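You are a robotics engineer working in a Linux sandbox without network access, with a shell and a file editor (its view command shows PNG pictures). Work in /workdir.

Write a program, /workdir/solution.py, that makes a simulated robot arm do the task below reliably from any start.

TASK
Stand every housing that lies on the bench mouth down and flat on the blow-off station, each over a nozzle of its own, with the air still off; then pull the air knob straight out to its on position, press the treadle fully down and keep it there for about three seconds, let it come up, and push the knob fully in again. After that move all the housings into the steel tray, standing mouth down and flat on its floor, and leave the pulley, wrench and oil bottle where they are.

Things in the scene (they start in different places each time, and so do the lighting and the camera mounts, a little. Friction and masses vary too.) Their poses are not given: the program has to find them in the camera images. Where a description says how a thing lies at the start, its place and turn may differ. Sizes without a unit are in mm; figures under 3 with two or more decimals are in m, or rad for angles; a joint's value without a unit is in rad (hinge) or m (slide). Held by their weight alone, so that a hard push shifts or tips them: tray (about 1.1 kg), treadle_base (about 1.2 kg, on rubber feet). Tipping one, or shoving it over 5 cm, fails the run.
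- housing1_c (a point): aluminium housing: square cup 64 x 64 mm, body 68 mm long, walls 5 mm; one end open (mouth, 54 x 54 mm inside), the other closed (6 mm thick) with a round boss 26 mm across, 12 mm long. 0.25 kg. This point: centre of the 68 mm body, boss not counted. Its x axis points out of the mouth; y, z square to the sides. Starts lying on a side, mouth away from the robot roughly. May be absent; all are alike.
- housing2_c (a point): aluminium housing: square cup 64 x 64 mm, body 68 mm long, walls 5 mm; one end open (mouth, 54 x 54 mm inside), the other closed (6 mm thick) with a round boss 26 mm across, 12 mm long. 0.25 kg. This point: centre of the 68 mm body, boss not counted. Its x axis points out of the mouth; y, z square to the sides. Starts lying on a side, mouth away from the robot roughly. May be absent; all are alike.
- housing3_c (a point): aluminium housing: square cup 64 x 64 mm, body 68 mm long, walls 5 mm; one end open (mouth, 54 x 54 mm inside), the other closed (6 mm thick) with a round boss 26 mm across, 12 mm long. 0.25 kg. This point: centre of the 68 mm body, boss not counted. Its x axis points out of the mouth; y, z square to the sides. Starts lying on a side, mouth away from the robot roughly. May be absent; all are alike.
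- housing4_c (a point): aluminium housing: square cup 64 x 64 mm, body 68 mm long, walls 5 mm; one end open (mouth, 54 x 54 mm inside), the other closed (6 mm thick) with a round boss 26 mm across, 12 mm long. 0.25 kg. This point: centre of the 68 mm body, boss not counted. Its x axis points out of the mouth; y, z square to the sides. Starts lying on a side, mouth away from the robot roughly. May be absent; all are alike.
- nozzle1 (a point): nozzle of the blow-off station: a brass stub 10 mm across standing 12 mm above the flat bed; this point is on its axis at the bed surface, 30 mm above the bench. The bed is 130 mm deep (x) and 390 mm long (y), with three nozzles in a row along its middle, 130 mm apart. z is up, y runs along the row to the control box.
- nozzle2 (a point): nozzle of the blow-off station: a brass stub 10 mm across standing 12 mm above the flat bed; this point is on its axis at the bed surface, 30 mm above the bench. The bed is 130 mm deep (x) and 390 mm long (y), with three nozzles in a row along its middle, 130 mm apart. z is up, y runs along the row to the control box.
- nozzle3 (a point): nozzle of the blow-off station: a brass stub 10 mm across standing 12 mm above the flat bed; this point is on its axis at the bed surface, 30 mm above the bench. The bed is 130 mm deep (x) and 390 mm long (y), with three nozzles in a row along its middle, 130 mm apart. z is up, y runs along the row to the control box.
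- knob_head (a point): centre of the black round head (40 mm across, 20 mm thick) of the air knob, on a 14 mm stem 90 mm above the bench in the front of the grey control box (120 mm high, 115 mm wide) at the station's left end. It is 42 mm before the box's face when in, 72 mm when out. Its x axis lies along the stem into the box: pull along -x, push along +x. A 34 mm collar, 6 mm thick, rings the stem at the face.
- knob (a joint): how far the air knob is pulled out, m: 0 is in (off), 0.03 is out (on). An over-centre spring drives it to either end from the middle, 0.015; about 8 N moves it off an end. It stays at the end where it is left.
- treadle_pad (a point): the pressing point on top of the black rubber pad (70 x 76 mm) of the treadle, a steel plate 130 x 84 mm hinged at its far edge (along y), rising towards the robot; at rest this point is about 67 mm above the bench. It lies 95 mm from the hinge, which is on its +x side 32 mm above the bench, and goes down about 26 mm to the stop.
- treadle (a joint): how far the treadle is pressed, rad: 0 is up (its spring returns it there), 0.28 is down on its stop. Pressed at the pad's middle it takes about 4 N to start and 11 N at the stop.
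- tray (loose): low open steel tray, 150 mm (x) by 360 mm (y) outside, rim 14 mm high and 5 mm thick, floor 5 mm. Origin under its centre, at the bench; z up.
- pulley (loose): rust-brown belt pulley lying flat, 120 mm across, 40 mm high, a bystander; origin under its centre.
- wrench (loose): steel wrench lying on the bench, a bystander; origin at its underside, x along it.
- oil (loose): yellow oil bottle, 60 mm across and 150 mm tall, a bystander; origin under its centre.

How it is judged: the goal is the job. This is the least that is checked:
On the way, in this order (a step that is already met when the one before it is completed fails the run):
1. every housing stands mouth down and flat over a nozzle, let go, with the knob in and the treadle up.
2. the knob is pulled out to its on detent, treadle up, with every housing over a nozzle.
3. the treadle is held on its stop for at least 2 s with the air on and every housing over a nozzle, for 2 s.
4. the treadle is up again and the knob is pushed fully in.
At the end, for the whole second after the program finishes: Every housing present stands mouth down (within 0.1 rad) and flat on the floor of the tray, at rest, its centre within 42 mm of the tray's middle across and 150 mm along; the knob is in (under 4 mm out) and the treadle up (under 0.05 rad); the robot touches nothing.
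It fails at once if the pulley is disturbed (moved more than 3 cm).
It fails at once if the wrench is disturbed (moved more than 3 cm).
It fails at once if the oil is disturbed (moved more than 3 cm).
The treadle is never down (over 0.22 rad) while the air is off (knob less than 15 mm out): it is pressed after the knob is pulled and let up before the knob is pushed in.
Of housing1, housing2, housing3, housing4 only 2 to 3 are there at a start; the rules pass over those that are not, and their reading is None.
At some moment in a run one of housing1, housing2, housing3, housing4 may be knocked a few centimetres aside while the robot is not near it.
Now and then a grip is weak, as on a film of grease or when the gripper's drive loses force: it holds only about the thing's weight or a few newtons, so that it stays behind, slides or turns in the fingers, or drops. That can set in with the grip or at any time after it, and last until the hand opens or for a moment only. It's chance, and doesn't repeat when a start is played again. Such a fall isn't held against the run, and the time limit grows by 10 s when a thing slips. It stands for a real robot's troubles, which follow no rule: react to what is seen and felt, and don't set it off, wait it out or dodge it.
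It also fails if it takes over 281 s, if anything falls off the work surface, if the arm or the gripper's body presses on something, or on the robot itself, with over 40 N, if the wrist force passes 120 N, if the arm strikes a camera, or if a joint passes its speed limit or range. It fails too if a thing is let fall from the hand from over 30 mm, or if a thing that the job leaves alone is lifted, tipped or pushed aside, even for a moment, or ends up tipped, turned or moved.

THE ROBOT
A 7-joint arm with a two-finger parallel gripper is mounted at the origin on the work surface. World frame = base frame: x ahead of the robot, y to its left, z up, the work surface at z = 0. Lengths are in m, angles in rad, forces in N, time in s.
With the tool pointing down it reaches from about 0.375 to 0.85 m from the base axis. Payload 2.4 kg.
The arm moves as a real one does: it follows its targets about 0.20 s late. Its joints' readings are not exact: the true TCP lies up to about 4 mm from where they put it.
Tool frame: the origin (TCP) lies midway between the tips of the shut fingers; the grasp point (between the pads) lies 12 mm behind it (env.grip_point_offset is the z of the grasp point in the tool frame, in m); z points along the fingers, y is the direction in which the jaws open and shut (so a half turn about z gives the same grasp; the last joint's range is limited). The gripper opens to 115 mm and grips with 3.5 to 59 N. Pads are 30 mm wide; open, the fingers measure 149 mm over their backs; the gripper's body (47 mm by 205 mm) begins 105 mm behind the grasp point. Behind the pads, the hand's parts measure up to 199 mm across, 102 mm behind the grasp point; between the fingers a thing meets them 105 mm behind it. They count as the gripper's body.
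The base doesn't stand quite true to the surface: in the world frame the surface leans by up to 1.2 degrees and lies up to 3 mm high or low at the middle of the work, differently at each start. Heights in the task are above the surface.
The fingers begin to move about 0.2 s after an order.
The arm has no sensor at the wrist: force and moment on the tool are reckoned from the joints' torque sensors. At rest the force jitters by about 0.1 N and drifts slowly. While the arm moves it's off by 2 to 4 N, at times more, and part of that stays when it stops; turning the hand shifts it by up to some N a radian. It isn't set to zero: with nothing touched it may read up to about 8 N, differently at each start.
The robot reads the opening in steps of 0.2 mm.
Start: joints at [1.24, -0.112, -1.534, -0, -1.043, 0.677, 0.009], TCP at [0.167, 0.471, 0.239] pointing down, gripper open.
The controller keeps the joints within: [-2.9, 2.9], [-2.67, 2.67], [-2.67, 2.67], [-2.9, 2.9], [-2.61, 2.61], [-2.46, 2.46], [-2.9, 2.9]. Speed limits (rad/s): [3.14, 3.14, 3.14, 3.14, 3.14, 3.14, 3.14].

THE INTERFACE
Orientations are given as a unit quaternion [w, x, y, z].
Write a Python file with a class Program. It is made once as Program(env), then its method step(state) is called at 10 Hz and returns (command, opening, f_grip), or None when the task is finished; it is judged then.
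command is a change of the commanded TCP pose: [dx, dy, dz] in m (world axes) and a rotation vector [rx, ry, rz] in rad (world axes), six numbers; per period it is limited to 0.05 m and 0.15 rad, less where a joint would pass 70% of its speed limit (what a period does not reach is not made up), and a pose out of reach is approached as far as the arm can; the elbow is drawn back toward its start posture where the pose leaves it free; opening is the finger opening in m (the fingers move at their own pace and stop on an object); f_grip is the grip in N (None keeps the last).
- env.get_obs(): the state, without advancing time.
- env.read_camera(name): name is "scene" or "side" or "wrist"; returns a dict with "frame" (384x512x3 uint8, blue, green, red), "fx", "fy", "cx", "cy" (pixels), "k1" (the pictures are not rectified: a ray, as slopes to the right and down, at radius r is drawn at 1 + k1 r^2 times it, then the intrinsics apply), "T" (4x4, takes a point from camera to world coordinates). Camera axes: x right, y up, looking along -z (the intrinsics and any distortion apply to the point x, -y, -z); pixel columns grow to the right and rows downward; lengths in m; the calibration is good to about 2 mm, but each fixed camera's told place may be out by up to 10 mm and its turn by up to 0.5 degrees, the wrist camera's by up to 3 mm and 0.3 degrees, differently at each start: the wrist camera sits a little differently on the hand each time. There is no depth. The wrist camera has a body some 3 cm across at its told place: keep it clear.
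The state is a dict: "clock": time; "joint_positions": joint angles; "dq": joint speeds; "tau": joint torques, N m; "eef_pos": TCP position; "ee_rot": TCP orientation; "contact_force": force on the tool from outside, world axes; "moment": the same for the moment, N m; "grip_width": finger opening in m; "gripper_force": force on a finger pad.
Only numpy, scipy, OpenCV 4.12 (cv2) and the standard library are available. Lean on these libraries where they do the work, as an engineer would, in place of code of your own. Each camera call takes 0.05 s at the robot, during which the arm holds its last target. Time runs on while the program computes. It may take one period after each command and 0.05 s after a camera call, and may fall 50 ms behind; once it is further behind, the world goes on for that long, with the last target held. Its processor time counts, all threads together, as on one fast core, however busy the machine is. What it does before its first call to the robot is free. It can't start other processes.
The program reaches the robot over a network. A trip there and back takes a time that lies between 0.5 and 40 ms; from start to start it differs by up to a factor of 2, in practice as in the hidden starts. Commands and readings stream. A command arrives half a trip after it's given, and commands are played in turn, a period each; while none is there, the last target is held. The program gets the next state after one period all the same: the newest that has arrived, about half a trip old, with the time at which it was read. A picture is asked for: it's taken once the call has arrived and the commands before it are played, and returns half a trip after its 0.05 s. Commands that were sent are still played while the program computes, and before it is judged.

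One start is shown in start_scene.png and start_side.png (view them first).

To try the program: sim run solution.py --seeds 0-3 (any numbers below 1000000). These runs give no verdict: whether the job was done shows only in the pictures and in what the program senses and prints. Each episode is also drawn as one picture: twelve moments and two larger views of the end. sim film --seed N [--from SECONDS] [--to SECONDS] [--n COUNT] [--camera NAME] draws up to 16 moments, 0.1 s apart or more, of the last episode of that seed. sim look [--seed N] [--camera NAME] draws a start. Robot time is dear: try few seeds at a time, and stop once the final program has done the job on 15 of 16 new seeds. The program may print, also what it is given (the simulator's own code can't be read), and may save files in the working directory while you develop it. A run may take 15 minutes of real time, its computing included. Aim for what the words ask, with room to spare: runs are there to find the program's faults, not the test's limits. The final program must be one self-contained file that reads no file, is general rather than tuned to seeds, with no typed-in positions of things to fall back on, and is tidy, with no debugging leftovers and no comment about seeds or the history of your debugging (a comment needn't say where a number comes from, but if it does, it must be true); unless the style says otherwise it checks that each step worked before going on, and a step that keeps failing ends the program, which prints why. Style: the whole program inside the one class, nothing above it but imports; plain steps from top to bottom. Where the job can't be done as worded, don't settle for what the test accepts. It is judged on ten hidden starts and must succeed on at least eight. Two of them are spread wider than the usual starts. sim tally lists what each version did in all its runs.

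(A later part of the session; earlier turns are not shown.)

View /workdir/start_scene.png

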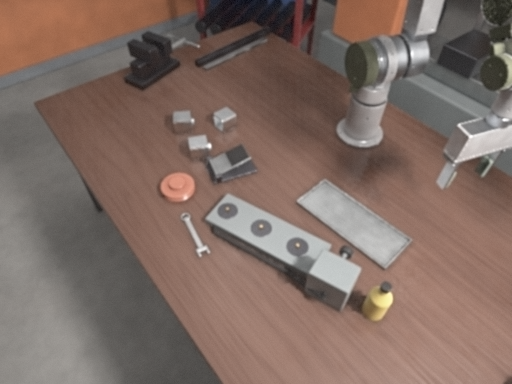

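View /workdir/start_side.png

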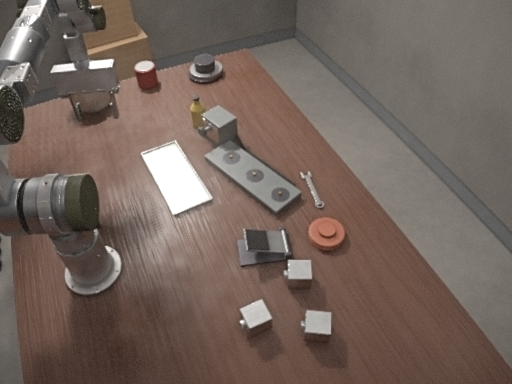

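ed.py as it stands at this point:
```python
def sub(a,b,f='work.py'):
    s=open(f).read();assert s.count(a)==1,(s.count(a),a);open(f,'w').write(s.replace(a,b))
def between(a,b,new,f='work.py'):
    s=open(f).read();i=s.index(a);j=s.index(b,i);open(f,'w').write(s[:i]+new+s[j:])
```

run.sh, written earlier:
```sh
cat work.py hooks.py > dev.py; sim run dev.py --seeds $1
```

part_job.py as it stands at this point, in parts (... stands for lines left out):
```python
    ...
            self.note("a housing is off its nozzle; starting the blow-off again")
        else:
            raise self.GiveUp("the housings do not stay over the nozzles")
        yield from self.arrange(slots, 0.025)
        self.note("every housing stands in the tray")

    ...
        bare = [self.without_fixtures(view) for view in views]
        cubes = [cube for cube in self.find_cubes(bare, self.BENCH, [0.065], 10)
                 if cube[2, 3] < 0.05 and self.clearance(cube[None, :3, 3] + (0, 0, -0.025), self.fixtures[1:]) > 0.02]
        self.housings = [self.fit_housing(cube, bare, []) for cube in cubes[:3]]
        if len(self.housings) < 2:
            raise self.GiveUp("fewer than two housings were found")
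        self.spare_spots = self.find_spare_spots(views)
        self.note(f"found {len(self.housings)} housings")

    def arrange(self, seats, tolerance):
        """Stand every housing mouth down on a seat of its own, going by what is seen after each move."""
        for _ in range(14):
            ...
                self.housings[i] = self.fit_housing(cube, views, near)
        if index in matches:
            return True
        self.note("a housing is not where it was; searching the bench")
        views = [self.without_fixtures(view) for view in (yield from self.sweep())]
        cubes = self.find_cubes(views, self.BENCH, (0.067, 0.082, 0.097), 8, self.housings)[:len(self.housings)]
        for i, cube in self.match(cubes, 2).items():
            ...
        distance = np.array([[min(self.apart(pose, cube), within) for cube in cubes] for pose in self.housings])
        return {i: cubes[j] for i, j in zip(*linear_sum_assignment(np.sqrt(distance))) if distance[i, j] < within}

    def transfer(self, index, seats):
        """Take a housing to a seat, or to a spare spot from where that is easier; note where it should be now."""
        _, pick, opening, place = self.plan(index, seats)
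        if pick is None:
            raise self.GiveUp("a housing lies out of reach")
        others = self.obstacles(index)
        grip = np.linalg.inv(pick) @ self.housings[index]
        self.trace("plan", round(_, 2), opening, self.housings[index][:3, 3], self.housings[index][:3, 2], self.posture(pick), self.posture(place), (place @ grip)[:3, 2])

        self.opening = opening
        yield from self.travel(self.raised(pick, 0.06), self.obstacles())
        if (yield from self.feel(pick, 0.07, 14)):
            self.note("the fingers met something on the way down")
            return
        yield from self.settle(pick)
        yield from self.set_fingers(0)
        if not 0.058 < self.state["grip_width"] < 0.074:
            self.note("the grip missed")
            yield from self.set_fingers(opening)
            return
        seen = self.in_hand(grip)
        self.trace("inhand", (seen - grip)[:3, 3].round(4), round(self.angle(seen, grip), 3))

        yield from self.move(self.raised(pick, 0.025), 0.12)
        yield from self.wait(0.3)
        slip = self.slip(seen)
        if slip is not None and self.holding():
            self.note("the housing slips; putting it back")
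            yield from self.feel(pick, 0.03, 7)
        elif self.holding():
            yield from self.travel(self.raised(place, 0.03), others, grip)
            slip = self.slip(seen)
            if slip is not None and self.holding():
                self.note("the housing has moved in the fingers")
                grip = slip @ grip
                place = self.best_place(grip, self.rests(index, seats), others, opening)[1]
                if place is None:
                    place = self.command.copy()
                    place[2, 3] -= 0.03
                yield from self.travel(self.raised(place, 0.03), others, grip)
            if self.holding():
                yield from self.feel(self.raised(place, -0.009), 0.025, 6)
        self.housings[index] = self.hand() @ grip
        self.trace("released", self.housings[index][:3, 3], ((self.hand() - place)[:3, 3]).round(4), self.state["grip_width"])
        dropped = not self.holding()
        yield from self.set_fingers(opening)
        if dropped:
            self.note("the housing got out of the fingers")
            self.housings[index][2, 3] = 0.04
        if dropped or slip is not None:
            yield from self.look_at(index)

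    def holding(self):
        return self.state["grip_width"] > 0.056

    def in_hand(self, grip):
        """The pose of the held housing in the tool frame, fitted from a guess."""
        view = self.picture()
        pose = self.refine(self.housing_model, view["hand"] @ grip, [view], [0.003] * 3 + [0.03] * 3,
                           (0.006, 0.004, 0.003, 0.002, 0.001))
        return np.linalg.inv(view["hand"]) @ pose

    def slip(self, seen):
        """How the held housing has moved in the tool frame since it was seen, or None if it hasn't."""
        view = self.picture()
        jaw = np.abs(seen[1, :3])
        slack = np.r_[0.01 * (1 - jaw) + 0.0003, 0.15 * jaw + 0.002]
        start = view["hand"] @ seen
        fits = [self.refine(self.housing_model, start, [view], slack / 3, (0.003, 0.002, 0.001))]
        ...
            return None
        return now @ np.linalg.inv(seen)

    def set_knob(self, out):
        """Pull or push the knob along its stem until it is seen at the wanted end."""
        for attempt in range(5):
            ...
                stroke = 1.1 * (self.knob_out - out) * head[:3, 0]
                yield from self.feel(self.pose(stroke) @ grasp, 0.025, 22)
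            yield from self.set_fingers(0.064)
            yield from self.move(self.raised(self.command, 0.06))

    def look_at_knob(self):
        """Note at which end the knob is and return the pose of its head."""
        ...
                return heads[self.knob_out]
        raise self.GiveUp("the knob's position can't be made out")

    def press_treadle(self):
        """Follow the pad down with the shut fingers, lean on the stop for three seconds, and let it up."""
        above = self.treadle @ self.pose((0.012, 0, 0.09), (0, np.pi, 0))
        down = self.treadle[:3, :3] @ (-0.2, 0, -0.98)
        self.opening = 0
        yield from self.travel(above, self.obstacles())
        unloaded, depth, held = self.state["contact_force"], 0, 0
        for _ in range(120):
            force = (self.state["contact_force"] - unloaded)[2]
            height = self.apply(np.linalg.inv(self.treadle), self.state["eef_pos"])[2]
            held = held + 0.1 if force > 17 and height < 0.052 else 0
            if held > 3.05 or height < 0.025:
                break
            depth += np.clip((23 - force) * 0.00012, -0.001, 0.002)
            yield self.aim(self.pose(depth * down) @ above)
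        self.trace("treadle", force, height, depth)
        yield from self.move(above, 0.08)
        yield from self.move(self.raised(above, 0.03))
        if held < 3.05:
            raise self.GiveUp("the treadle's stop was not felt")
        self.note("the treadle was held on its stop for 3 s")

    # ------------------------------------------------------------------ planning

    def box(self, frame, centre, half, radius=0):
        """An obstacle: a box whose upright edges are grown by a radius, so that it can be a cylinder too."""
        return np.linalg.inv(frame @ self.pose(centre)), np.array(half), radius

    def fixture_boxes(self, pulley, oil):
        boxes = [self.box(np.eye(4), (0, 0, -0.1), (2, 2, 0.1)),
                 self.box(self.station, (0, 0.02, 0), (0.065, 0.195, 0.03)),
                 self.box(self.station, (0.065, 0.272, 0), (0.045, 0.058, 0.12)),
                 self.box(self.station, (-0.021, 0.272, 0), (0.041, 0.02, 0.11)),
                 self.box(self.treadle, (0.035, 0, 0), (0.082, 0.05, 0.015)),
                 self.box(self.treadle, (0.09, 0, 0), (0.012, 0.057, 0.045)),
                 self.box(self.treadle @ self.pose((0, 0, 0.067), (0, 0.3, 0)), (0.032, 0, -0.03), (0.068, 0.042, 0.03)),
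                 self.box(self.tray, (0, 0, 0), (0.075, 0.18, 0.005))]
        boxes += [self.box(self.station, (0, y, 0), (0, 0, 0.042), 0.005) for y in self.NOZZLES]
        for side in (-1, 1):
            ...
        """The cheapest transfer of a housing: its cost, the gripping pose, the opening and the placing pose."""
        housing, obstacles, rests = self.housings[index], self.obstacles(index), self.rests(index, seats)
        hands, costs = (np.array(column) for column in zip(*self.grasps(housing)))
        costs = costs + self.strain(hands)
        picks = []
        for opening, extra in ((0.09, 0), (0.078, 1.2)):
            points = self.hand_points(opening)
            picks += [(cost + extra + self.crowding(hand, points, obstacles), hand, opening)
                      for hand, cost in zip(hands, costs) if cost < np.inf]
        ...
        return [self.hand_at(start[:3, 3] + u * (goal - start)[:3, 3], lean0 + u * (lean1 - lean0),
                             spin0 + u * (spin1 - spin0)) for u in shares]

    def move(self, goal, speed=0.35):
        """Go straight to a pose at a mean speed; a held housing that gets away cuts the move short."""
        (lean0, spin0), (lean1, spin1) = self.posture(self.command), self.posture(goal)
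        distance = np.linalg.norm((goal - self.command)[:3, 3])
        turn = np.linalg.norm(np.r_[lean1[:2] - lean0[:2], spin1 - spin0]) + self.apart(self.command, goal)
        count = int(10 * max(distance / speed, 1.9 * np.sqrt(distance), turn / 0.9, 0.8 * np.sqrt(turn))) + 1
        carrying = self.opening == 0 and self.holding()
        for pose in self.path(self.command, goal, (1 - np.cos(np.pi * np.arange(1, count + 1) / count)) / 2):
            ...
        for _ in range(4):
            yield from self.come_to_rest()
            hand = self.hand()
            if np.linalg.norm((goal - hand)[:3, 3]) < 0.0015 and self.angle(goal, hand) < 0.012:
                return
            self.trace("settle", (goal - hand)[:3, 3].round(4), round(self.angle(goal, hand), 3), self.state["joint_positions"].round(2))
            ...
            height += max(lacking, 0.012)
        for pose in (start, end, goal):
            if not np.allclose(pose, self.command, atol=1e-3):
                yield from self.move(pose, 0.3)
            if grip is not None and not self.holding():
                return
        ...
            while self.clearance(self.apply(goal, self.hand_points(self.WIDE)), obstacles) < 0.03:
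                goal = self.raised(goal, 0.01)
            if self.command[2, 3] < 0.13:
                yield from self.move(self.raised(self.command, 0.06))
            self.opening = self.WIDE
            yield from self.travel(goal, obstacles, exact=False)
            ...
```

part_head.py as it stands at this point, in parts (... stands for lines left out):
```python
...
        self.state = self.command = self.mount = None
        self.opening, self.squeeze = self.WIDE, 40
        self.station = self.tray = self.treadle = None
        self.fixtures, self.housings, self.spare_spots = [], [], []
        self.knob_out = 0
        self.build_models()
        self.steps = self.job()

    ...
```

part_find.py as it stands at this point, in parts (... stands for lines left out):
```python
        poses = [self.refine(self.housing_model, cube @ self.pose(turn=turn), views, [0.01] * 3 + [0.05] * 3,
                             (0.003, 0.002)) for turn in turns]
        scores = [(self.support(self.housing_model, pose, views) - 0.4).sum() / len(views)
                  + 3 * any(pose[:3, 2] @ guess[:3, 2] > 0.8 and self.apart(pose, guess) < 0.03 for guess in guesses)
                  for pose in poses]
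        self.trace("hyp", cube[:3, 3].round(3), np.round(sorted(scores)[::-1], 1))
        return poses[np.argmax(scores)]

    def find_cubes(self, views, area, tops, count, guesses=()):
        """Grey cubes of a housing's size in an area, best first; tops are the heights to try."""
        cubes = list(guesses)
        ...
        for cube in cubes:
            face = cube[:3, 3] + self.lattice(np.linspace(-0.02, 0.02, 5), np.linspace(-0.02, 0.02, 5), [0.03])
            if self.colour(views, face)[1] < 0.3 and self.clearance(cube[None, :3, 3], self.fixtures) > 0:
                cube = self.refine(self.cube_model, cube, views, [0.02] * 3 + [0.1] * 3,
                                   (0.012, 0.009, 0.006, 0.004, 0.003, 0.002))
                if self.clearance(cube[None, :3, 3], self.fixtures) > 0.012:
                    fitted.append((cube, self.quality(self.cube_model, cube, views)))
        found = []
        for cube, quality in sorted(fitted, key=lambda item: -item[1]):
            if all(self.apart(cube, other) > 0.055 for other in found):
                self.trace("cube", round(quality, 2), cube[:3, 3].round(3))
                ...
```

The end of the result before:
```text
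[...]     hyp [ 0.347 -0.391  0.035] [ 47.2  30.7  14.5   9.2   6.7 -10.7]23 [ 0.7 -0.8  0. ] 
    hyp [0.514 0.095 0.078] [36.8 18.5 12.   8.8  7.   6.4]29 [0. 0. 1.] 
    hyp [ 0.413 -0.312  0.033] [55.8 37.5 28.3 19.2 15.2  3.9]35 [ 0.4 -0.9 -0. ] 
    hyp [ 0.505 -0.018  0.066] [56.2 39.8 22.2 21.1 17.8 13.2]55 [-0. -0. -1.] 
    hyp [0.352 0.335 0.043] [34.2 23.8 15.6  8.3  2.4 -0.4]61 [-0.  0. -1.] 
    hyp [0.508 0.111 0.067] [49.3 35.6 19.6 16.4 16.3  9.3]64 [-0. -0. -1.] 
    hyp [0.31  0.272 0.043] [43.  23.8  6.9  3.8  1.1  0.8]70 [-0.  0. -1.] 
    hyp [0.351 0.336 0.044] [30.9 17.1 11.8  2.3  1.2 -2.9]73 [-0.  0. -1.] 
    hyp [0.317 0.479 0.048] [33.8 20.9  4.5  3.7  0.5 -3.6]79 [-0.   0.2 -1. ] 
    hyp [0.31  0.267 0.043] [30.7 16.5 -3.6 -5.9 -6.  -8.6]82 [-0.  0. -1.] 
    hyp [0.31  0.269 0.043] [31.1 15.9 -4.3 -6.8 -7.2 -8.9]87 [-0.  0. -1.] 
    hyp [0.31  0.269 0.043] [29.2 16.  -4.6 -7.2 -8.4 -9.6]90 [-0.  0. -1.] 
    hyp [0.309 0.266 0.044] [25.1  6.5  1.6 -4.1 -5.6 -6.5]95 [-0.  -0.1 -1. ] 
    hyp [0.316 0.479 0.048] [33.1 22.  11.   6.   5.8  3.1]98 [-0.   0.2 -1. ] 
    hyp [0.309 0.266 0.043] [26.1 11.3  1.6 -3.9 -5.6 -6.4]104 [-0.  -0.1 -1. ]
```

```bash
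cd /workdir; python3 - <<'E'
from ed import *
between("    def transfer(self","    def set_knob",'''    def transfer(self, index, seats):
        """Take a housing to a seat, or to a spare spot from where that is easier."""
        _, pick, opening, place = self.plan(index, seats)
        if pick is None:
            raise self.GiveUp("a housing lies out of reach")
        grip = np.linalg.inv(pick) @ self.housings[index]
        self.trace("plan", round(_, 2), opening, self.housings[index][:3, 3], self.housings[index][:3, 2], self.posture(pick), self.posture(place), (place @ grip)[:3, 2])
        if not (yield from self.pick_up(pick, opening, grip)):
            yield from self.set_fingers(opening)
            return
        yield from self.travel(self.raised(place, 0.045), self.obstacles(index), grip)
        touched = self.holding() and (yield from self.feel(self.raised(place, -0.012), 0.035, 6))
        self.housings[index] = self.hand() @ grip
        as_planned = touched and abs(self.state["eef_pos"][2] - place[2, 3]) < 0.008
        self.trace("released", touched, self.housings[index][:3, 3], ((self.hand() - place)[:3, 3]).round(4), self.state["grip_width"])
        if not self.holding():
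            self.note("the housing got out of the fingers")
            self.housings[index][2, 3] = 0.05
        elif not as_planned:
            self.note("the housing did not touch down where it should")
        yield from self.set_fingers(opening)
        if not as_planned:
            yield from self.look_at(index)

    def pick_up(self, pick, opening, grip):
        """Grip a housing and lift it a little; returns whether it is firmly held."""
        self.opening = opening
        yield from self.travel(self.raised(pick, 0.06), self.obstacles())
        if (yield from self.feel(pick, 0.06, 12)):
            self.note("the fingers met something on the way down")
            self.bad_picks.append(pick)
            return False
        yield from self.settle(pick)
        yield from self.set_fingers(0)
        if not 0.06 < self.state["grip_width"] < 0.072:
            self.note("the grip missed")
            self.bad_picks.append(pick)
            return False
        if self.state["gripper_force"] < self.squeeze / 2:
            self.note("the grip is weak")
            return False
        before, quality_before = self.in_hand(grip)
        yield from self.move(self.raised(pick, 0.025))
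        yield from self.wait(0.3)
        after, quality_after = self.in_hand(before)
        self.trace("inhand", (before - grip)[:3, 3].round(4), round(self.angle(before, grip), 3), round(quality_before, 2), round(quality_after, 2), (after - before)[:3, 3].round(4), round(self.angle(after, before), 3))
        if not self.holding():
            self.note("the housing stayed behind")
            return False
        if (np.linalg.norm((after - before)[:3, 3]) > 0.004 or quality_after < 0.55 * quality_before
                or self.state["gripper_force"] < self.squeeze / 2):
            self.note("the housing slips; putting it back")
            yield from self.feel(self.raised(pick, -0.002), 0.035, 6)
            return False
        return True

    def holding(self):
        return self.state["grip_width"] > 0.056

    def in_hand(self, guess):
        """The pose of the held housing in the tool frame, and the quality of that fit."""
        view = self.picture()
        pose = self.refine(self.housing_model, view["hand"] @ guess, [view], [0.004] * 3 + [0.02] * 3,
                           (0.006, 0.004, 0.003, 0.002, 0.001))
        return np.linalg.inv(view["hand"]) @ pose, self.quality(self.housing_model, pose, [view])

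''')
sub("self.spare_spots = [], [], []","self.spare_spots, self.bad_picks = [], [], [], []")
sub("        costs = costs + self.strain(hands)\n        picks","""        costs = costs + self.strain(hands)
        for bad in self.bad_picks:
            costs += 4 * (np.abs(hands - bad)[:, :3].max((1, 2)) < 0.3) * (self.apart(housing, bad) < 0.04)
        picks""")
sub("        self.knob_out = 0\n","        self.knob_out = self.searches = 0\n")
sub('''        self.note("a housing is not where it was; searching the bench")
''','''        self.searches += 1
        if self.searches > 4:
            raise self.GiveUp("a housing is lost")
        self.note("a housing is not where it was; searching the bench")
''')
sub("self.housings = [self.fit_housing(cube, bare, []) for cube in cubes[:3]]","self.housings = [self.fit_housing(cube, bare, [self.pose(cube[:3, 3], (0, np.pi / 2, 0))]) for cube in cubes[:3]]")
sub("+ 3 * any(pose[:3, 2] @ guess[:3, 2] > 0.8","+ 5 * any(pose[:3, 2] @ guess[:3, 2] > 0.6")
sub("        self.spare_spots = self.find_spare_spots(views)\n","        self.spare_spots = self.find_spare_spots(views)\n        yield from self.wait(0.3)\n        self.command = self.hand()\n")
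sub("< 0.0015 and self.angle(goal, hand) < 0.012","< 0.003 and self.angle(goal, hand) < 0.015")
sub("def move(self, goal, speed=0.35)","def move(self, goal, speed=0.3)")
sub("turn / 0.9,","turn / 0.85,")
sub("yield from self.move(pose, 0.3)","yield from self.move(pose, 0.3 if grip is None else 0.22)")
sub("yield from self.move(self.raised(self.command, 0.06))\n            self.opening","yield from self.move(self.raised(self.command, 0.07))\n            self.opening")
sub("yield from self.arrange(slots, 0.025)","yield from self.arrange(slots, 0.02)")
between("    def press_treadle","    # ------------------------------------------------------------------ planning",'''    def press_treadle(self):
        """Follow the pad down with the shut fingers, lean on the stop for three seconds, and let it up."""
        yield from self.look_at_treadle()
        above = self.treadle @ self.pose((0.012, 0, 0.09), (0, np.pi, 0))
        down = self.treadle[:3, :3] @ (-0.2, 0, -0.98)
        self.opening = 0
        yield from self.travel(above, self.obstacles())
        unloaded, depth, held, free_at = self.state["contact_force"], 0, 0, self.state["clock"]
        for _ in range(120):
            force = (self.state["contact_force"] - unloaded)[2]
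            height = self.apply(np.linalg.inv(self.treadle), self.state["eef_pos"])[2]
            if force < 17 or height > 0.054:
                free_at = self.state["clock"]
            held = self.state["clock"] - free_at
            if held > 3 or height < 0.025:
                break
            depth += np.clip((26 - force) * 0.00011, -0.001, 0.0025)
            yield self.aim(self.pose(depth * down) @ above)
        self.trace("treadle", force, height, depth)
        yield from self.move(above, 0.08)
        if held < 3:
            raise self.GiveUp("the treadle's stop was not felt")
        yield from self.look_at_treadle()
        self.note("the treadle was held on its stop for 3 s and is up again")

    def look_at_treadle(self):
        """Measure the treadle afresh; the model fits only when the pad is up."""
        pad = self.apply(self.treadle, (0.02, 0, 0.067))
        views = yield from self.look_around(pad, [(-0.04, -0.05, 0.3, 0.25), (-0.04, 0.05, 0.3, 0.25)])
        pose = self.refine(self.treadle_model, self.treadle, views, (0.01, 0.01, 0.005, 0.01, 0.01, 0.05))
        self.trace("tre", round(self.quality(self.treadle_model, pose, views), 2), (pose - self.treadle)[:3, 3].round(4))
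        if self.quality(self.treadle_model, pose, views) < 0.5:
            self.treadle = self.find_fixture("raised treadle", self.treadle_model, self.pad_outline, views, 8)
        else:
            self.treadle = pose

''')
between("                cube = self.refine(self.cube_model","        found = []\n        for cube, quality",'''                fitted.append(self.fit_cube(cube, views))
''')
sub('''    def find_cubes(''','''    def fit_cube(self, level, views):
        """A cube's pose near a guess and its quality; if it fits badly, it may be leaning on something."""
        best = (level, 0)
        for lean in [(0, 0, 0)] + [(x, y, 0) for x in (-0.45, 0, 0.45) for y in (-0.45, 0, 0.45) if x or y]:
            start = self.pose(level[:3, 3], lean) @ self.pose(-level[:3, 3]) @ level
            cube = self.refine(self.cube_model, start, views, [0.02] * 3 + [0.1] * 3,
                               (0.012, 0.009, 0.006, 0.004, 0.003, 0.002))
            quality = self.quality(self.cube_model, cube, views) - 0.05 * any(lean)
            if quality > best[1] and self.clearance(cube[None, :3, 3], self.fixtures) > 0.016:
                best = (cube, quality)
            if best[1] > 0.55:
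                break
        return best

    def find_cubes(''')
E
rm data/run5074.txt.bak 2>/dev/null; mkdir -p old; mv data/run* old/; bash run.sh 1-4; grep -hv " hyp \| cube 0.[0-3]" data/run*.txt | cut -c1-230
```

```text
seed 1: ran (154.97 s, 3.77 s of it while the program computed)
  peaks (forces smoothed over 0.04 s; joint_speed as a share of its limit): {'wrist_N': 38.31, 'joint_speed': 0.63}
  printed:
       8.4 s  found 2 housings
      18.0 s  the housing slips; putting it back
      79.7 s  every housing stands over a nozzle
      90.9 s  the air is on
     106.2 s  the treadle was held on its stop for 3 s and is up again
     120.0 s  the air is off
     153.6 s  every housing stands in the tray
    log 5074
seed 2: ran (165.23 s, 4.03 s of it while the program computed)
  peaks (forces smoothed over 0.04 s; joint_speed as a share of its limit): {'wrist_N': 37.65, 'joint_speed': 0.47}
  printed:
       8.2 s  found 2 housings
      46.7 s  every housing stands over a nozzle
      57.2 s  the air is on
      74.5 s  the air is off
      74.5 s  a housing is off its nozzle; starting the blow-off again
      90.2 s  every housing stands over a nozzle
     101.0 s  the air is on
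     116.4 s  the treadle was held on its stop for 3 s and is up again
     129.7 s  the air is off
     163.8 s  every housing stands in the tray
    log 1085
seed 3: ran (172.36 s, 3.6 s of it while the program computed)
  peaks (forces smoothed over 0.04 s; joint_speed as a share of its limit): {'wrist_N': 35.64, 'joint_speed': 0.7}
  printed:
       8.2 s  found 2 housings
      55.6 s  every housing stands over a nozzle
      67.0 s  the air is on
      84.3 s  the air is off
      84.3 s  a housing is off its nozzle; starting the blow-off again
     100.1 s  every housing stands over a nozzle
     110.5 s  the air is on
     126.0 s  the treadle was held on its stop for 3 s and is up again
     138.9 s  the air is off
     170.9 s  every housing stands in the tray
    log 5774
seed 4: ran (157.15 s, 3.62 s of it while the program computed)
  peaks (forces smoothed over 0.04 s; joint_speed as a share of its limit): {'wrist_N': 32.95, 'joint_speed': 0.58}
  printed:
       8.2 s  found 3 housings
      66.8 s  every housing stands over a nozzle
      77.1 s  the air is on
      92.1 s  the treadle was held on its stop for 3 s and is up again
     105.1 s  the air is off
     155.6 s  every housing stands in the tray
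    log 3799
seed 1 drawn, picture: /workdir/pics/film_32_1.png
seed 2 drawn, picture: /workdir/pics/film_32_2.png
seed 3 drawn, picture: /workdir/pics/film_32_3.png
seed 4 drawn, picture: /workdir/pics/film_32_4.png
4 run
   6.6 [5] cube 0.69 [ 0.378 -0.25   0.026]
   6.6 [5] cube 0.68 [ 0.559 -0.412  0.025]
   8.2 [5] NOTE found 2 housings
  12.9 [8] cube 0.74 [ 0.563 -0.409  0.025]
  12.9 [8] plan 2.92 0.09 [ 0.563 -0.409  0.024] [0.869 0.495 0.014] (array([ 0.836, -0.407, -0.   ]), array(-1.98)) (array([ 0.05 , -0.664, -0.   ]), array(0.061)) [ 0.01  0.01 -1.  ]
  19.5 [10] inhand [ 0.001 -0.001  0.   ] 0.001 0.5 0.49 [ 0.001 -0.001  0.001] 0.001
  25.4 [10] released True [0.639 0.052 0.068] [0.008 0.    0.004] 0.06454800000000001
  31.3 [13] cube 0.66 [ 0.378 -0.248  0.026]
  31.3 [13] plan 5.34 0.09 [ 0.377 -0.249  0.026] [ 0.817 -0.577  0.007] (array([ 0.016, -0.531,  0.   ]), array(-0.041)) (array([ 1.052, -0.129, -0.   ]), array(-1.685)) [ 0.01  0.01 -1.  ]
  35.7 [15] inhand [-0.001 -0.    -0.   ] 0.0 0.71 0.73 [-0. -0. -0.] 0.0
  41.2 [15] released True [ 0.649 -0.075  0.062] [-0.     0.002 -0.001] 0.06389600000000001
  46.7 [17] check 0.62 [0.003 0.008 0.002] 0.006
  46.7 [17] check 0.62 [-0.002  0.003  0.007] 0.043
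  46.7 [17] NOTE every housing stands over a nozzle
  49.1 [19] knob {0: np.float64(0.5666637617570093), 0.03: np.float64(0.1195232250765143)} [array([-0.001,  0.002, -0.   ]), array([ 0.003, -0.   ,  0.   ])]
  57.2 [21] knob {0: np.float64(0.1065922124044706), 0.03: np.float64(0.6264092028565962)} [array([ 0.001, -0.001,  0.   ]), array([-0.002,  0.002, -0.   ])]
  57.2 [21] NOTE the air is on
  60.0 [23] check 0.63 [ 0.  0. -0.] 0.006
  60.0 [23] check 0.15 [ 0.    -0.008  0.008] 0.01
  63.6 [26] cube 0.68 [ 0.646 -0.082  0.064]
  63.6 [26] cube 0.62 [0.611 0.076 0.063]
  63.6 [26] cube 0.41 [0.596 0.006 0.051]
  66.4 [28] knob {0: np.float64(0.12265925159087306), 0.03: np.float64(0.5991217164871591)} [array([ 0.002, -0.001,  0.001]), array([-0.002,  0.002, -0.   ])]
  74.5 [30] knob {0: np.float64(0.5519182888896704), 0.03: np.float64(0.08010086272173332)} [array([-0.001,  0.002, -0.   ]), array([-0.002, -0.   ,  0.   ])]
  74.5 [30] NOTE the air is off
  74.5 [30] NOTE a housing is off its nozzle; starting the blow-off again
  78.4 [33] cube 0.62 [0.61  0.075 0.063]
  78.4 [33] plan 0.02 0.09 [0.61  0.075 0.062] [-0.02   0.002 -1.   ] (array([ 0.004,  0.019, -0.   ]), array(-0.09)) (array([ 0.01 , -0.011,  0.   ]), array(0.062)) [ 0.01  0.01 -1.  ]
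  83.4 [35] inhand [ 0.002 -0.001 -0.001] 0.005 0.59 0.6 [ 0.    -0.    -0.001] 0.004
  86.5 [35] released True [0.631 0.052 0.062] [ 0.001  0.    -0.002] 0.06389600000000001
  90.2 [37] check 0.62 [0. 0. 0.] 0.007
  90.2 [37] check 0.57 [0.003 0.001 0.002] 0.007
  90.2 [37] NOTE every housing stands over a nozzle
  92.8 [39] knob {0: np.float64(0.6035478355387405), 0.03: np.float64(0.07769467240129355)} [array([-0.001,  0.002, -0.001]), array([-0.002, -0.   , -0.   ])]
 101.0 [41] knob {0: np.float64(0.1047404153535193), 0.03: np.float64(0.6316698592285739)} [array([ 0.001, -0.001,  0.   ]), array([-0.002,  0.002, -0.001])]
 101.0 [41] NOTE the air is on
 103.8 [43] check 0.61 [-0.  0. -0.] 0.006
 103.8 [43] check 0.58 [ 0.    -0.     0.001] 0.004
 106.2 [45] tre 0.92 [-0.    -0.001  0.004]
 112.9 [45] treadle 29.09902510969433 0.04142828061497017 0.05200996751264765
 116.4 [47] tre 0.91 [-0.    -0.     0.001]
 116.4 [47] NOTE the treadle was held on its stop for 3 s and is up again
 119.0 [49] check 0.61 [-0.  0.  0.] 0.003
 119.0 [49] check 0.59 [-0.  0. -0.] 0.007
 121.6 [51] knob {0: np.float64(0.12923324517089976), 0.03: np.float64(0.6159359672189878)} [array([ 0.002, -0.001,  0.001]), array([-0.002,  0.003, -0.001])]
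 129.7 [53] knob {0: np.float64(0.5613320101645081), 0.03: np.float64(0.07289846761450275)} [array([-0.002,  0.002, -0.   ]), array([-0.002, -0.   , -0.   ])]
 129.7 [53] NOTE the air is off
 134.0 [56] cube 0.67 [0.634 0.051 0.062]
 134.0 [56] cube 0.64 [ 0.65  -0.084  0.061]
 134.0 [56] plan 0.08 0.09 [ 0.65  -0.084  0.06 ] [ 0.016 -0.011 -1.   ] (array([ 0.006,  0.112, -0.   ]), array(-0.116)) (array([-0.087,  0.104,  0.   ]), array(0.757)) [-0.008 -0.003 -1.   ]
 138.9 [58] inhand [ 0.002 -0.001 -0.   ] 0.003 0.48 0.54 [ 0.001 -0.     0.   ] 0.003
 144.6 [58] released True [0.383 0.333 0.041] [0.001 0.001 0.003] 0.06389600000000001
 150.6 [61] cube 0.59 [0.633 0.051 0.064]
 150.6 [61] plan 0.09 0.09 [0.633 0.051 0.063] [ 0.024  0.004 -1.   ] (array([-0.007,  0.106, -0.   ]), array(0.067)) (array([-0.103,  0.088, -0.   ]), array(0.924)) [-0.008 -0.003 -1.   ]
 155.5 [63] inhand [ 0.001 -0.001  0.   ] 0.002 0.58 0.58 [0. 0. 0.] 0.003
 159.7 [63] released True [0.372 0.228 0.04 ] [0.001 0.    0.002] 0.06389600000000001
 163.8 [65] check 0.61 [-0.003 -0.001  0.004] 0.004
 163.8 [65] check 0.67 [-0.001  0.     0.003] 0.017
 163.8 [65] NOTE every housing stands in the tray
   6.6 [5] cube 0.74 [ 0.405 -0.334  0.036]
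   6.6 [5] cube 0.68 [ 0.524 -0.275  0.033]
   6.6 [5] cube 0.61 [ 0.52  -0.489  0.034]
   8.2 [5] NOTE found 3 housings
  13.0 [8] cube 0.63 [ 0.521 -0.486  0.035]
  13.0 [8] plan 1.33 0.09 [ 0.521 -0.487  0.036] [ 0.806 -0.591 -0.002] (array([ 0.079, -0.779, -0.   ]), array(0.126)) (array([ 0.76 , -0.175, -0.   ]), array(-1.797)) [ 0.    -0.006 -1.   ]
  17.8 [10] inhand [-0.001 -0.     0.001] 0.001 0.61 0.59 [0. 0. 0.] 0.0
  24.4 [10] released True [0.611 0.151 0.063] [0.    0.003 0.002] 0.06389600000000001
  31.7 [13] cube 0.74 [ 0.407 -0.336  0.036]
  31.7 [13] cube 0.68 [ 0.524 -0.274  0.035]
  31.7 [13] plan 1.47 0.09 [ 0.524 -0.274  0.035] [ 0.968  0.251 -0.01 ] (array([ 0.514, -0.581,  0.   ]), array(-2.401)) (array([-0.009, -0.786, -0.   ]), array(-0.003)) [ 0.    -0.006 -1.   ]
  39.3 [15] inhand [-0.001 -0.     0.   ] 0.001 0.5 0.65 [ 0. -0.  0.] 0.0
  45.3 [15] released True [0.62  0.019 0.068] [0.006 0.001 0.006] 0.06389600000000001
  51.2 [18] cube 0.72 [ 0.406 -0.334  0.037]
  51.2 [18] plan 1.53 0.09 [ 0.406 -0.335  0.037] [ 0.996 -0.091 -0.015] (array([ 0.372, -0.52 , -0.   ]), array(0.594)) (array([ 0.909,  0.052, -0.   ]), array(-1.512)) [ 0.    -0.006 -1.   ]
  55.8 [20] inhand [-0.  0.  0.] 0.001 0.62 0.64 [0. 0. 0.] 0.001
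  61.5 [20] released True [ 0.617 -0.111  0.064] [-0.     0.001  0.   ] 0.064059
  66.8 [22] check 0.65 [ 0.004  0.004 -0.   ] 0.019
  66.8 [22] check 0.64 [0.    0.003 0.005] 0.027
  66.8 [22] check 0.57 [0.005 0.002 0.   ] 0.011
  66.8 [22] NOTE every housing stands over a nozzle
  69.1 [24] knob {0: np.float64(0.5961911927842107), 0.03: np.float64(0.11469931834039954)} [array([-0.001,  0.003,  0.001]), array([ 0.003, -0.   ,  0.001])]
  77.1 [26] knob {0: np.float64(0.08121078996998711), 0.03: np.float64(0.5763582431620327)} [array([ 0.002, -0.002,  0.   ]), array([-0.001,  0.002,  0.001])]
  77.1 [26] NOTE the air is on
  79.6 [28] check 0.66 [-0.  0. -0.] 0.011
  79.6 [28] check 0.65 [ 0.    -0.     0.001] 0.009
  79.6 [28] check 0.6 [0.    0.    0.001] 0.004
  82.0 [30] tre 0.91 [ 0.    -0.001  0.004]
  88.6 [30] treadle 28.137524639117213 0.04520775561296645 0.04910207530655838
  92.1 [32] tre 0.9 [-0.    -0.     0.001]
  92.1 [32] NOTE the treadle was held on its stop for 3 s and is up again
  94.7 [34] check 0.65 [ 0.  0. -0.] 0.005
  94.7 [34] check 0.63 [-0. -0.  0.] 0.005
  94.7 [34] check 0.59 [ 0. -0.  0.] 0.004
  96.9 [36] knob {0: np.float64(0.06934234169529431), 0.03: np.float64(0.5754129218489584)} [array([ 0.002, -0.002,  0.   ]), array([-0.001,  0.002,  0.   ])]
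 105.1 [38] knob {0: np.float64(0.5835041023556363), 0.03: np.float64(0.11948297579259047)} [array([-0.001,  0.003,  0.001]), array([ 0.003, -0.001,  0.001])]
 105.1 [38] NOTE the air is off
 109.5 [41] cube 0.69 [ 0.621 -0.114  0.066]
 109.5 [41] cube 0.67 [0.62  0.015 0.065]
 109.5 [41] cube 0.42 [ 0.623 -0.051  0.065]
 109.5 [41] plan 0.06 0.09 [ 0.621 -0.115  0.065] [ 0.011 -0.007 -1.   ] (array([-0.005, -0.012, -0.   ]), array(0.091)) (array([ 0.002,  0.018, -0.   ]), array(-0.517)) [-0.017 -0.007 -1.   ]
 114.2 [43] inhand [ 0.001 -0.     0.   ] 0.002 0.53 0.56 [ 0.001 -0.     0.   ] 0.003
 119.5 [43] released True [0.425 0.239 0.041] [0.003 0.002 0.003] 0.06389600000000001
 124.6 [46] cube 0.63 [0.616 0.149 0.066]
 124.6 [46] cube 0.63 [0.62  0.017 0.065]
 124.6 [46] cube 0.43 [0.621 0.083 0.068]
 124.6 [46] plan 0.09 0.09 [0.62  0.017 0.064] [-0.013  0.014 -1.   ] (array([ 0.014,  0.012, -0.   ]), array(-0.027)) (array([-0.001,  0.018,  0.   ]), array(-0.308)) [-0.017 -0.007 -1.   ]
 129.4 [48] inhand [ 0.002 -0.    -0.   ] 0.002 0.58 0.6 [ 0. -0.  0.] 0.002
 133.2 [48] released True [0.424 0.133 0.042] [0.002 0.001 0.003] 0.06389600000000001
 138.1 [51] cube 0.65 [0.616 0.149 0.065]
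 138.1 [51] plan 0.15 0.09 [0.616 0.149 0.064] [-0.001 -0.009 -1.   ] (array([0.021, 0.131, 0.   ]), array(-0.228)) (array([-0.136,  0.025,  0.   ]), array(1.506)) [-0.017 -0.007 -1.   ]
 140.3 [51] settle [-0.001  0.    -0.004] 0.002 [ 0.23  0.44 -1.18  0.02 -0.84  0.81  0.22]
 140.8 [51] settle [ 0.001 -0.     0.003] 0.002 [ 0.23  0.45 -1.18  0.02 -0.84  0.81  0.22]
 141.3 [51] settle [ 0.001 -0.     0.003] 0.002 [ 0.23  0.45 -1.18  0.02 -0.84  0.81  0.22]
 143.5 [51] settle [-0.001  0.    -0.003] 0.003 [ 0.23  0.48 -1.24  0.02 -0.8   0.74  0.22]
 145.4 [53] inhand [ 0.002  0.    -0.   ] 0.001 0.45 0.55 [ 0.001 -0.     0.001] 0.003
 150.9 [53] released True [0.424 0.027 0.042] [ 0.003 -0.     0.003] 0.06389600000000001
 155.6 [55] check 0.59 [ 0.001 -0.001  0.002] 0.006
 155.6 [55] check 0.66 [ 0.    -0.     0.003] 0.009
 155.6 [55] check 0.68 [-0.004  0.     0.004] 0.006
 155.6 [55] NOTE every housing stands in the tray
   6.6 [5] cube 0.69 [ 0.299 -0.313  0.037]
   6.6 [5] cube 0.67 [ 0.437 -0.36   0.035]
   6.6 [5] cube 0 [ 0.447 -0.033  0.032]
   8.4 [5] NOTE found 2 housings
  12.9 [8] cube 0.84 [ 0.3   -0.313  0.037]
  12.9 [8] cube 0.7 [ 0.441 -0.359  0.036]
  12.9 [8] plan 1.67 0.09 [ 0.441 -0.36   0.034] [ 0.939 -0.344  0.019] (array([ 0.278, -0.617, -0.   ]), array(0.309)) (array([ 0.891, -0.213,  0.   ]), array(-1.834)) [-0.022 -0.    -1.   ]
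  18.0 [10] inhand [ 0.002  0.002 -0.   ] 0.001 0.59 0.29 [ 0.001  0.    -0.   ] 0.0
  18.0 [10] NOTE the housing slips; putting it back
  25.0 [13] cube 0.87 [ 0.299 -0.313  0.037]
  25.0 [13] cube 0.7 [ 0.439 -0.354  0.035]
  25.0 [13] plan 1.57 0.09 [ 0.439 -0.354  0.034] [ 0.952 -0.306  0.002] (array([ 0.289, -0.593, -0.   ]), array(0.345)) (array([ 0.891, -0.213, -0.   ]), array(-1.834)) [-0.022 -0.    -1.   ]
  29.9 [15] inhand [ 0.002  0.002 -0.   ] 0.001 0.66 0.67 [0. 0. 0.] 0.001
  36.7 [15] released True [0.506 0.112 0.063] [-0.     0.001 -0.   ] 0.065363
  44.0 [18] cube 0.67 [ 0.3   -0.314  0.038]
  44.0 [18] plan 3.87 0.09 [ 0.3   -0.315  0.037] [ 0.875 -0.483  0.03 ] (array([ 0.222, -0.511,  0.   ]), array(0.29)) (array([ 0.964, -0.386, -0.   ]), array(-1.975)) [-0.022 -0.    -1.   ]
  48.7 [20] inhand [ 0.001  0.002 -0.001] 0.001 0.72 0.72 [ 0.  0. -0.] 0.002
  55.1 [20] released True [ 0.505 -0.016  0.064] [0.002 0.004 0.   ] 0.065037
  60.9 [22] check 0.68 [0.001 0.003 0.001] 0.053
  60.9 [22] check 0.19 [-0.    -0.003  0.011] 0.027
  64.7 [25] cube 0.69 [ 0.503 -0.019  0.065]
  64.7 [25] cube 0.66 [0.487 0.135 0.067]
  64.7 [25] cube 0 [0.467 0.067 0.034]
  68.5 [28] cube 0.62 [0.488 0.135 0.067]
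  68.5 [28] cube 0 [0.466 0.066 0.034]
  68.5 [28] plan 0.07 0.09 [0.488 0.135 0.065] [ 0.03  -0.007 -1.   ] (array([-0.014, -0.027, -0.   ]), array(-0.391)) (array([ 0.004,  0.022, -0.   ]), array(-0.235)) [-0.022 -0.    -1.   ]
  73.2 [30] inhand [0. 0. 0.] 0.0 0.49 0.55 [0.    0.002 0.001] 0.001
  75.9 [30] released True [0.507 0.111 0.062] [ 0.001  0.    -0.002] 0.06389600000000001
  79.7 [32] check 0.67 [ 0. -0. -0.] 0.003
  79.7 [32] check 0.61 [ 0.001 -0.003 -0.   ] 0.005
  79.7 [32] NOTE every housing stands over a nozzle
  82.4 [34] knob {0: np.float64(0.5687518669611202), 0.03: np.float64(0.11202333227260002)} [array([-0.002, -0.   , -0.002]), array([ 0.004, -0.   ,  0.   ])]
  90.9 [36] knob {0: np.float64(0.08672043170425615), 0.03: np.float64(0.5971058719789261)} [array([-0.   ,  0.002,  0.001]), array([-0.003, -0.001, -0.   ])]
  90.9 [36] NOTE the air is on
  93.6 [38] check 0.66 [ 0. -0. -0.] 0.005
  93.6 [38] check 0.61 [ 0.    -0.     0.001] 0.005
  96.0 [40] tre 0.9 [0.    0.    0.001]
 102.6 [40] treadle 22.814944863008424 0.04309689801725484 0.05179219498213665
 106.2 [42] tre 0.91 [ 0. -0. -0.]
 106.2 [42] NOTE the treadle was held on its stop for 3 s and is up again
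 108.7 [44] check 0.67 [ 0. -0. -0.] 0.003
 108.7 [44] check 0.6 [-0. -0.  0.] 0.004
 111.3 [46] knob {0: np.float64(0.0898259456882273), 0.03: np.float64(0.5827339333166449)} [array([-0.   ,  0.002,  0.001]), array([-0.003, -0.001, -0.   ])]
 120.0 [48] knob {0: np.float64(0.5730877154750508), 0.03: np.float64(0.04848539992974814)} [array([-0.002, -0.   , -0.001]), array([0.   , 0.001, 0.   ])]
 120.0 [48] NOTE the air is off
 124.3 [51] cube 0.71 [ 0.505 -0.018  0.066]
 124.3 [51] cube 0.65 [0.505 0.112 0.062]
 124.3 [51] plan 0.1 0.09 [ 0.505 -0.018  0.064] [-0.011  0.001 -1.   ] (array([ 0.044,  0.134, -0.   ]), array(-0.336)) (array([ 0.109,  0.096, -0.   ]), array(-0.805)) [-0.014  0.006 -1.   ]
 129.2 [53] inhand [0.001 0.001 0.   ] 0.001 0.61 0.61 [0.    0.    0.001] 0.001
 134.6 [53] released True [0.316 0.334 0.042] [ 0.001  0.    -0.002] 0.06389600000000001
 140.0 [56] cube 0.65 [0.505 0.111 0.066]
 140.0 [56] plan 0.1 0.09 [0.505 0.111 0.064] [ 0.005  0.01  -1.   ] (array([ 0.039,  0.121, -0.   ]), array(-0.235)) (array([-0.094,  0.083,  0.   ]), array(0.96)) [-0.014  0.006 -1.   ]
 144.8 [58] inhand [ 0.     0.001 -0.   ] 0.001 0.46 0.44 [0.001 0.    0.   ] 0.001
 149.3 [58] released True [0.317 0.229 0.043] [ 0.001  0.    -0.   ] 0.06389600000000001
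 153.6 [60] check 0.59 [ 0.001 -0.002  0.002] 0.008
 153.6 [60] check 0.6 [-0.    -0.001  0.002] 0.028
 153.6 [60] NOTE every housing stands in the tray
   6.5 [5] cube 0.73 [ 0.329 -0.301  0.024]
   6.5 [5] cube 0.71 [ 0.498 -0.291  0.024]
   6.5 [5] cube 0 [0.705 0.33  0.032]
   6.5 [5] cube 0 [ 0.672 -0.102  0.032]
   6.5 [5] cube 0 [0.645 0.183 0.032]
   8.2 [5] NOTE found 2 housings
  12.8 [8] cube 0.72 [ 0.501 -0.29   0.027]
  12.8 [8] cube 0.53 [ 0.501 -0.149  0.091]
  12.8 [8] plan 2.66 0.09 [ 0.5   -0.29   0.027] [0.939 0.343 0.028] (array([ 0.419, -0.359, -0.   ]), array(-2.26)) (array([ 0.181, -1.048, -0.   ]), array(0.173)) [ 0.016  0.002 -1.   ]
  19.5 [10] inhand [-0.001  0.     0.001] 0.002 0.63 0.57 [-0.  0.  0.] 0.0
  27.2 [10] released True [0.656 0.034 0.062] [ 0.002  0.005 -0.003] 0.06389600000000001
  35.5 [13] cube 0.69 [ 0.326 -0.304  0.022]
  35.5 [13] plan 3.31 0.09 [ 0.328 -0.304  0.022] [0.997 0.076 0.002] (array([ 0.392, -0.351,  0.   ]), array(-2.315)) (array([ 0.379, -0.993, -0.   ]), array(0.367)) [ 0.016  0.002 -1.   ]
  39.5 [13] settle [-0.04  -0.032  0.004] 0.144 [-1.04 -0.56 -2.25  0.4  -1.15  0.04  1.86]
  43.4 [15] inhand [ 0.002 -0.    -0.001] 0.004 0.71 0.66 [-0. -0. -0.] 0.006
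  51.0 [15] released True [ 0.685 -0.095  0.062] [ 0.002  0.003 -0.003] 0.06389600000000001
  55.6 [17] check 0.46 [0.001 0.001 0.003] 0.019
  55.6 [17] check 0.67 [0.003 0.001 0.   ] 0.005
  55.6 [17] NOTE every housing stands over a nozzle
  58.1 [19] knob {0: np.float64(0.6246856533231154), 0.03: np.float64(0.10244276113995597)} [array([-0.001,  0.002, -0.001]), array([-0.001, -0.   , -0.   ])]
  59.3 [19] settle [-0.017 -0.008  0.015] 0.125 [ 0.46  0.25 -1.44  0.02 -0.8   0.52  0.19]
  67.0 [21] knob {0: np.float64(0.0998372727096294), 0.03: np.float64(0.639956908294965)} [array([-0., -0.,  0.]), array([-0.001,  0.002, -0.001])]
  67.0 [21] NOTE the air is on
  69.6 [23] check 0.35 [ 0.    -0.001  0.01 ] 0.01
  73.5 [26] cube 0.72 [0.661 0.033 0.063]
  73.5 [26] cube 0.72 [ 0.68  -0.082  0.065]
  73.5 [26] cube 0.49 [ 0.579 -0.141  0.066]
  73.5 [26] check 0.68 [ 0.     0.    -0.001] 0.004
  76.2 [28] knob {0: np.float64(0.08959902889068337), 0.03: np.float64(0.629835000817265)} [array([-0.001, -0.   , -0.001]), array([-0.001,  0.002, -0.001])]
  84.3 [30] knob {0: np.float64(0.6104071476371459), 0.03: np.float64(0.07105105051340731)} [array([-0.001,  0.002, -0.001]), array([-0.001,  0.   , -0.   ])]
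  84.3 [30] NOTE the air is off
  84.3 [30] NOTE a housing is off its nozzle; starting the blow-off again
  88.5 [33] cube 0.74 [ 0.68  -0.082  0.066]
  88.5 [33] cube 0.7 [0.66  0.033 0.064]
  88.5 [33] plan 0.08 0.09 [ 0.68  -0.082  0.064] [ 0.057  0.002 -0.998] (array([ 0.009, -0.057, -0.   ]), array(0.333)) (array([ 0.004, -0.016, -0.   ]), array(0.362)) [ 0.016  0.002 -1.   ]
  93.3 [35] inhand [ 0.001 -0.     0.   ] 0.001 0.59 0.61 [0.001 0.    0.001] 0.003
  96.2 [35] released True [ 0.688 -0.099  0.065] [ 0.005 -0.002  0.   ] 0.06389600000000001
 100.1 [37] check 0.71 [-0.001  0.001  0.002] 0.014
 100.1 [37] check 0.66 [0. 0. 0.] 0.01
 100.1 [37] NOTE every housing stands over a nozzle
 102.4 [39] knob {0: np.float64(0.6374749124744667), 0.03: np.float64(0.06962657192770841)} [array([-0.001,  0.002, -0.001]), array([-0.001, -0.   , -0.   ])]
 110.5 [41] knob {0: np.float64(0.08709758116707127), 0.03: np.float64(0.6400663181877363)} [array([-0., -0., -0.]), array([-0.001,  0.002, -0.001])]
 110.5 [41] NOTE the air is on
 113.2 [43] check 0.69 [-0.  0.  0.] 0.004
 113.2 [43] check 0.67 [-0.  0. -0.] 0.004
 115.6 [45] tre 0.9 [0.001 0.    0.003]
 122.4 [45] treadle 22.992642073741152 0.03899628464343068 0.05556860683442064
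 126.0 [47] tre 0.91 [-0.     0.     0.001]
 126.0 [47] NOTE the treadle was held on its stop for 3 s and is up again
 128.5 [49] check 0.69 [-0.     0.    -0.001] 0.005
 128.5 [49] check 0.66 [ 0. -0.  0.] 0.005
 130.8 [51] knob {0: np.float64(0.10081421017907626), 0.03: np.float64(0.6141046659292722)} [array([-0., -0., -0.]), array([-0.001,  0.002, -0.   ])]
 138.9 [53] knob {0: np.float64(0.6174021970985851), 0.03: np.float64(0.08256419678099709)} [array([-0.001,  0.002, -0.001]), array([-0.001, -0.   ,  0.   ])]
 138.9 [53] NOTE the air is off
 143.0 [56] cube 0.73 [0.659 0.033 0.065]
 143.0 [56] cube 0.68 [ 0.686 -0.102  0.065]
 143.0 [56] plan 0.06 0.09 [0.659 0.033 0.064] [ 0.023  0.002 -1.   ] (array([ 0.001, -0.023, -0.   ]), array(0.167)) (array([ 0.003,  0.008, -0.   ]), array(-0.412)) [-0.008 -0.    -1.   ]
 147.8 [58] inhand [ 0.001 -0.    -0.   ] 0.002 0.62 0.6 [ 0. -0.  0.] 0.001
 151.9 [58] released True [0.421 0.184 0.035] [0.003 0.    0.003] 0.06389600000000001
 157.2 [61] cube 0.76 [ 0.687 -0.101  0.065]
 157.2 [61] cube 0.44 [ 0.578 -0.142  0.062]
 157.2 [61] plan 0.17 0.09 [ 0.687 -0.101  0.064] [ 0.042 -0.001 -0.999] (array([-0.043,  0.08 , -0.   ]), array(0.376)) (array([-0.128,  0.031,  0.   ]), array(1.391)) [-0.008 -0.    -1.   ]
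 161.9 [63] inhand [ 0.001 -0.     0.001] 0.003 0.63 0.59 [0.    0.    0.001] 0.002
 166.3 [63] released True [0.422 0.078 0.036] [ 0.003 -0.001  0.003] 0.06389600000000001
 170.9 [65] check 0.69 [-0.002 -0.     0.005] 0.021
 170.9 [65] check 0.62 [0.    0.    0.003] 0.011
 170.9 [65] NOTE every housing stands in the tray
```

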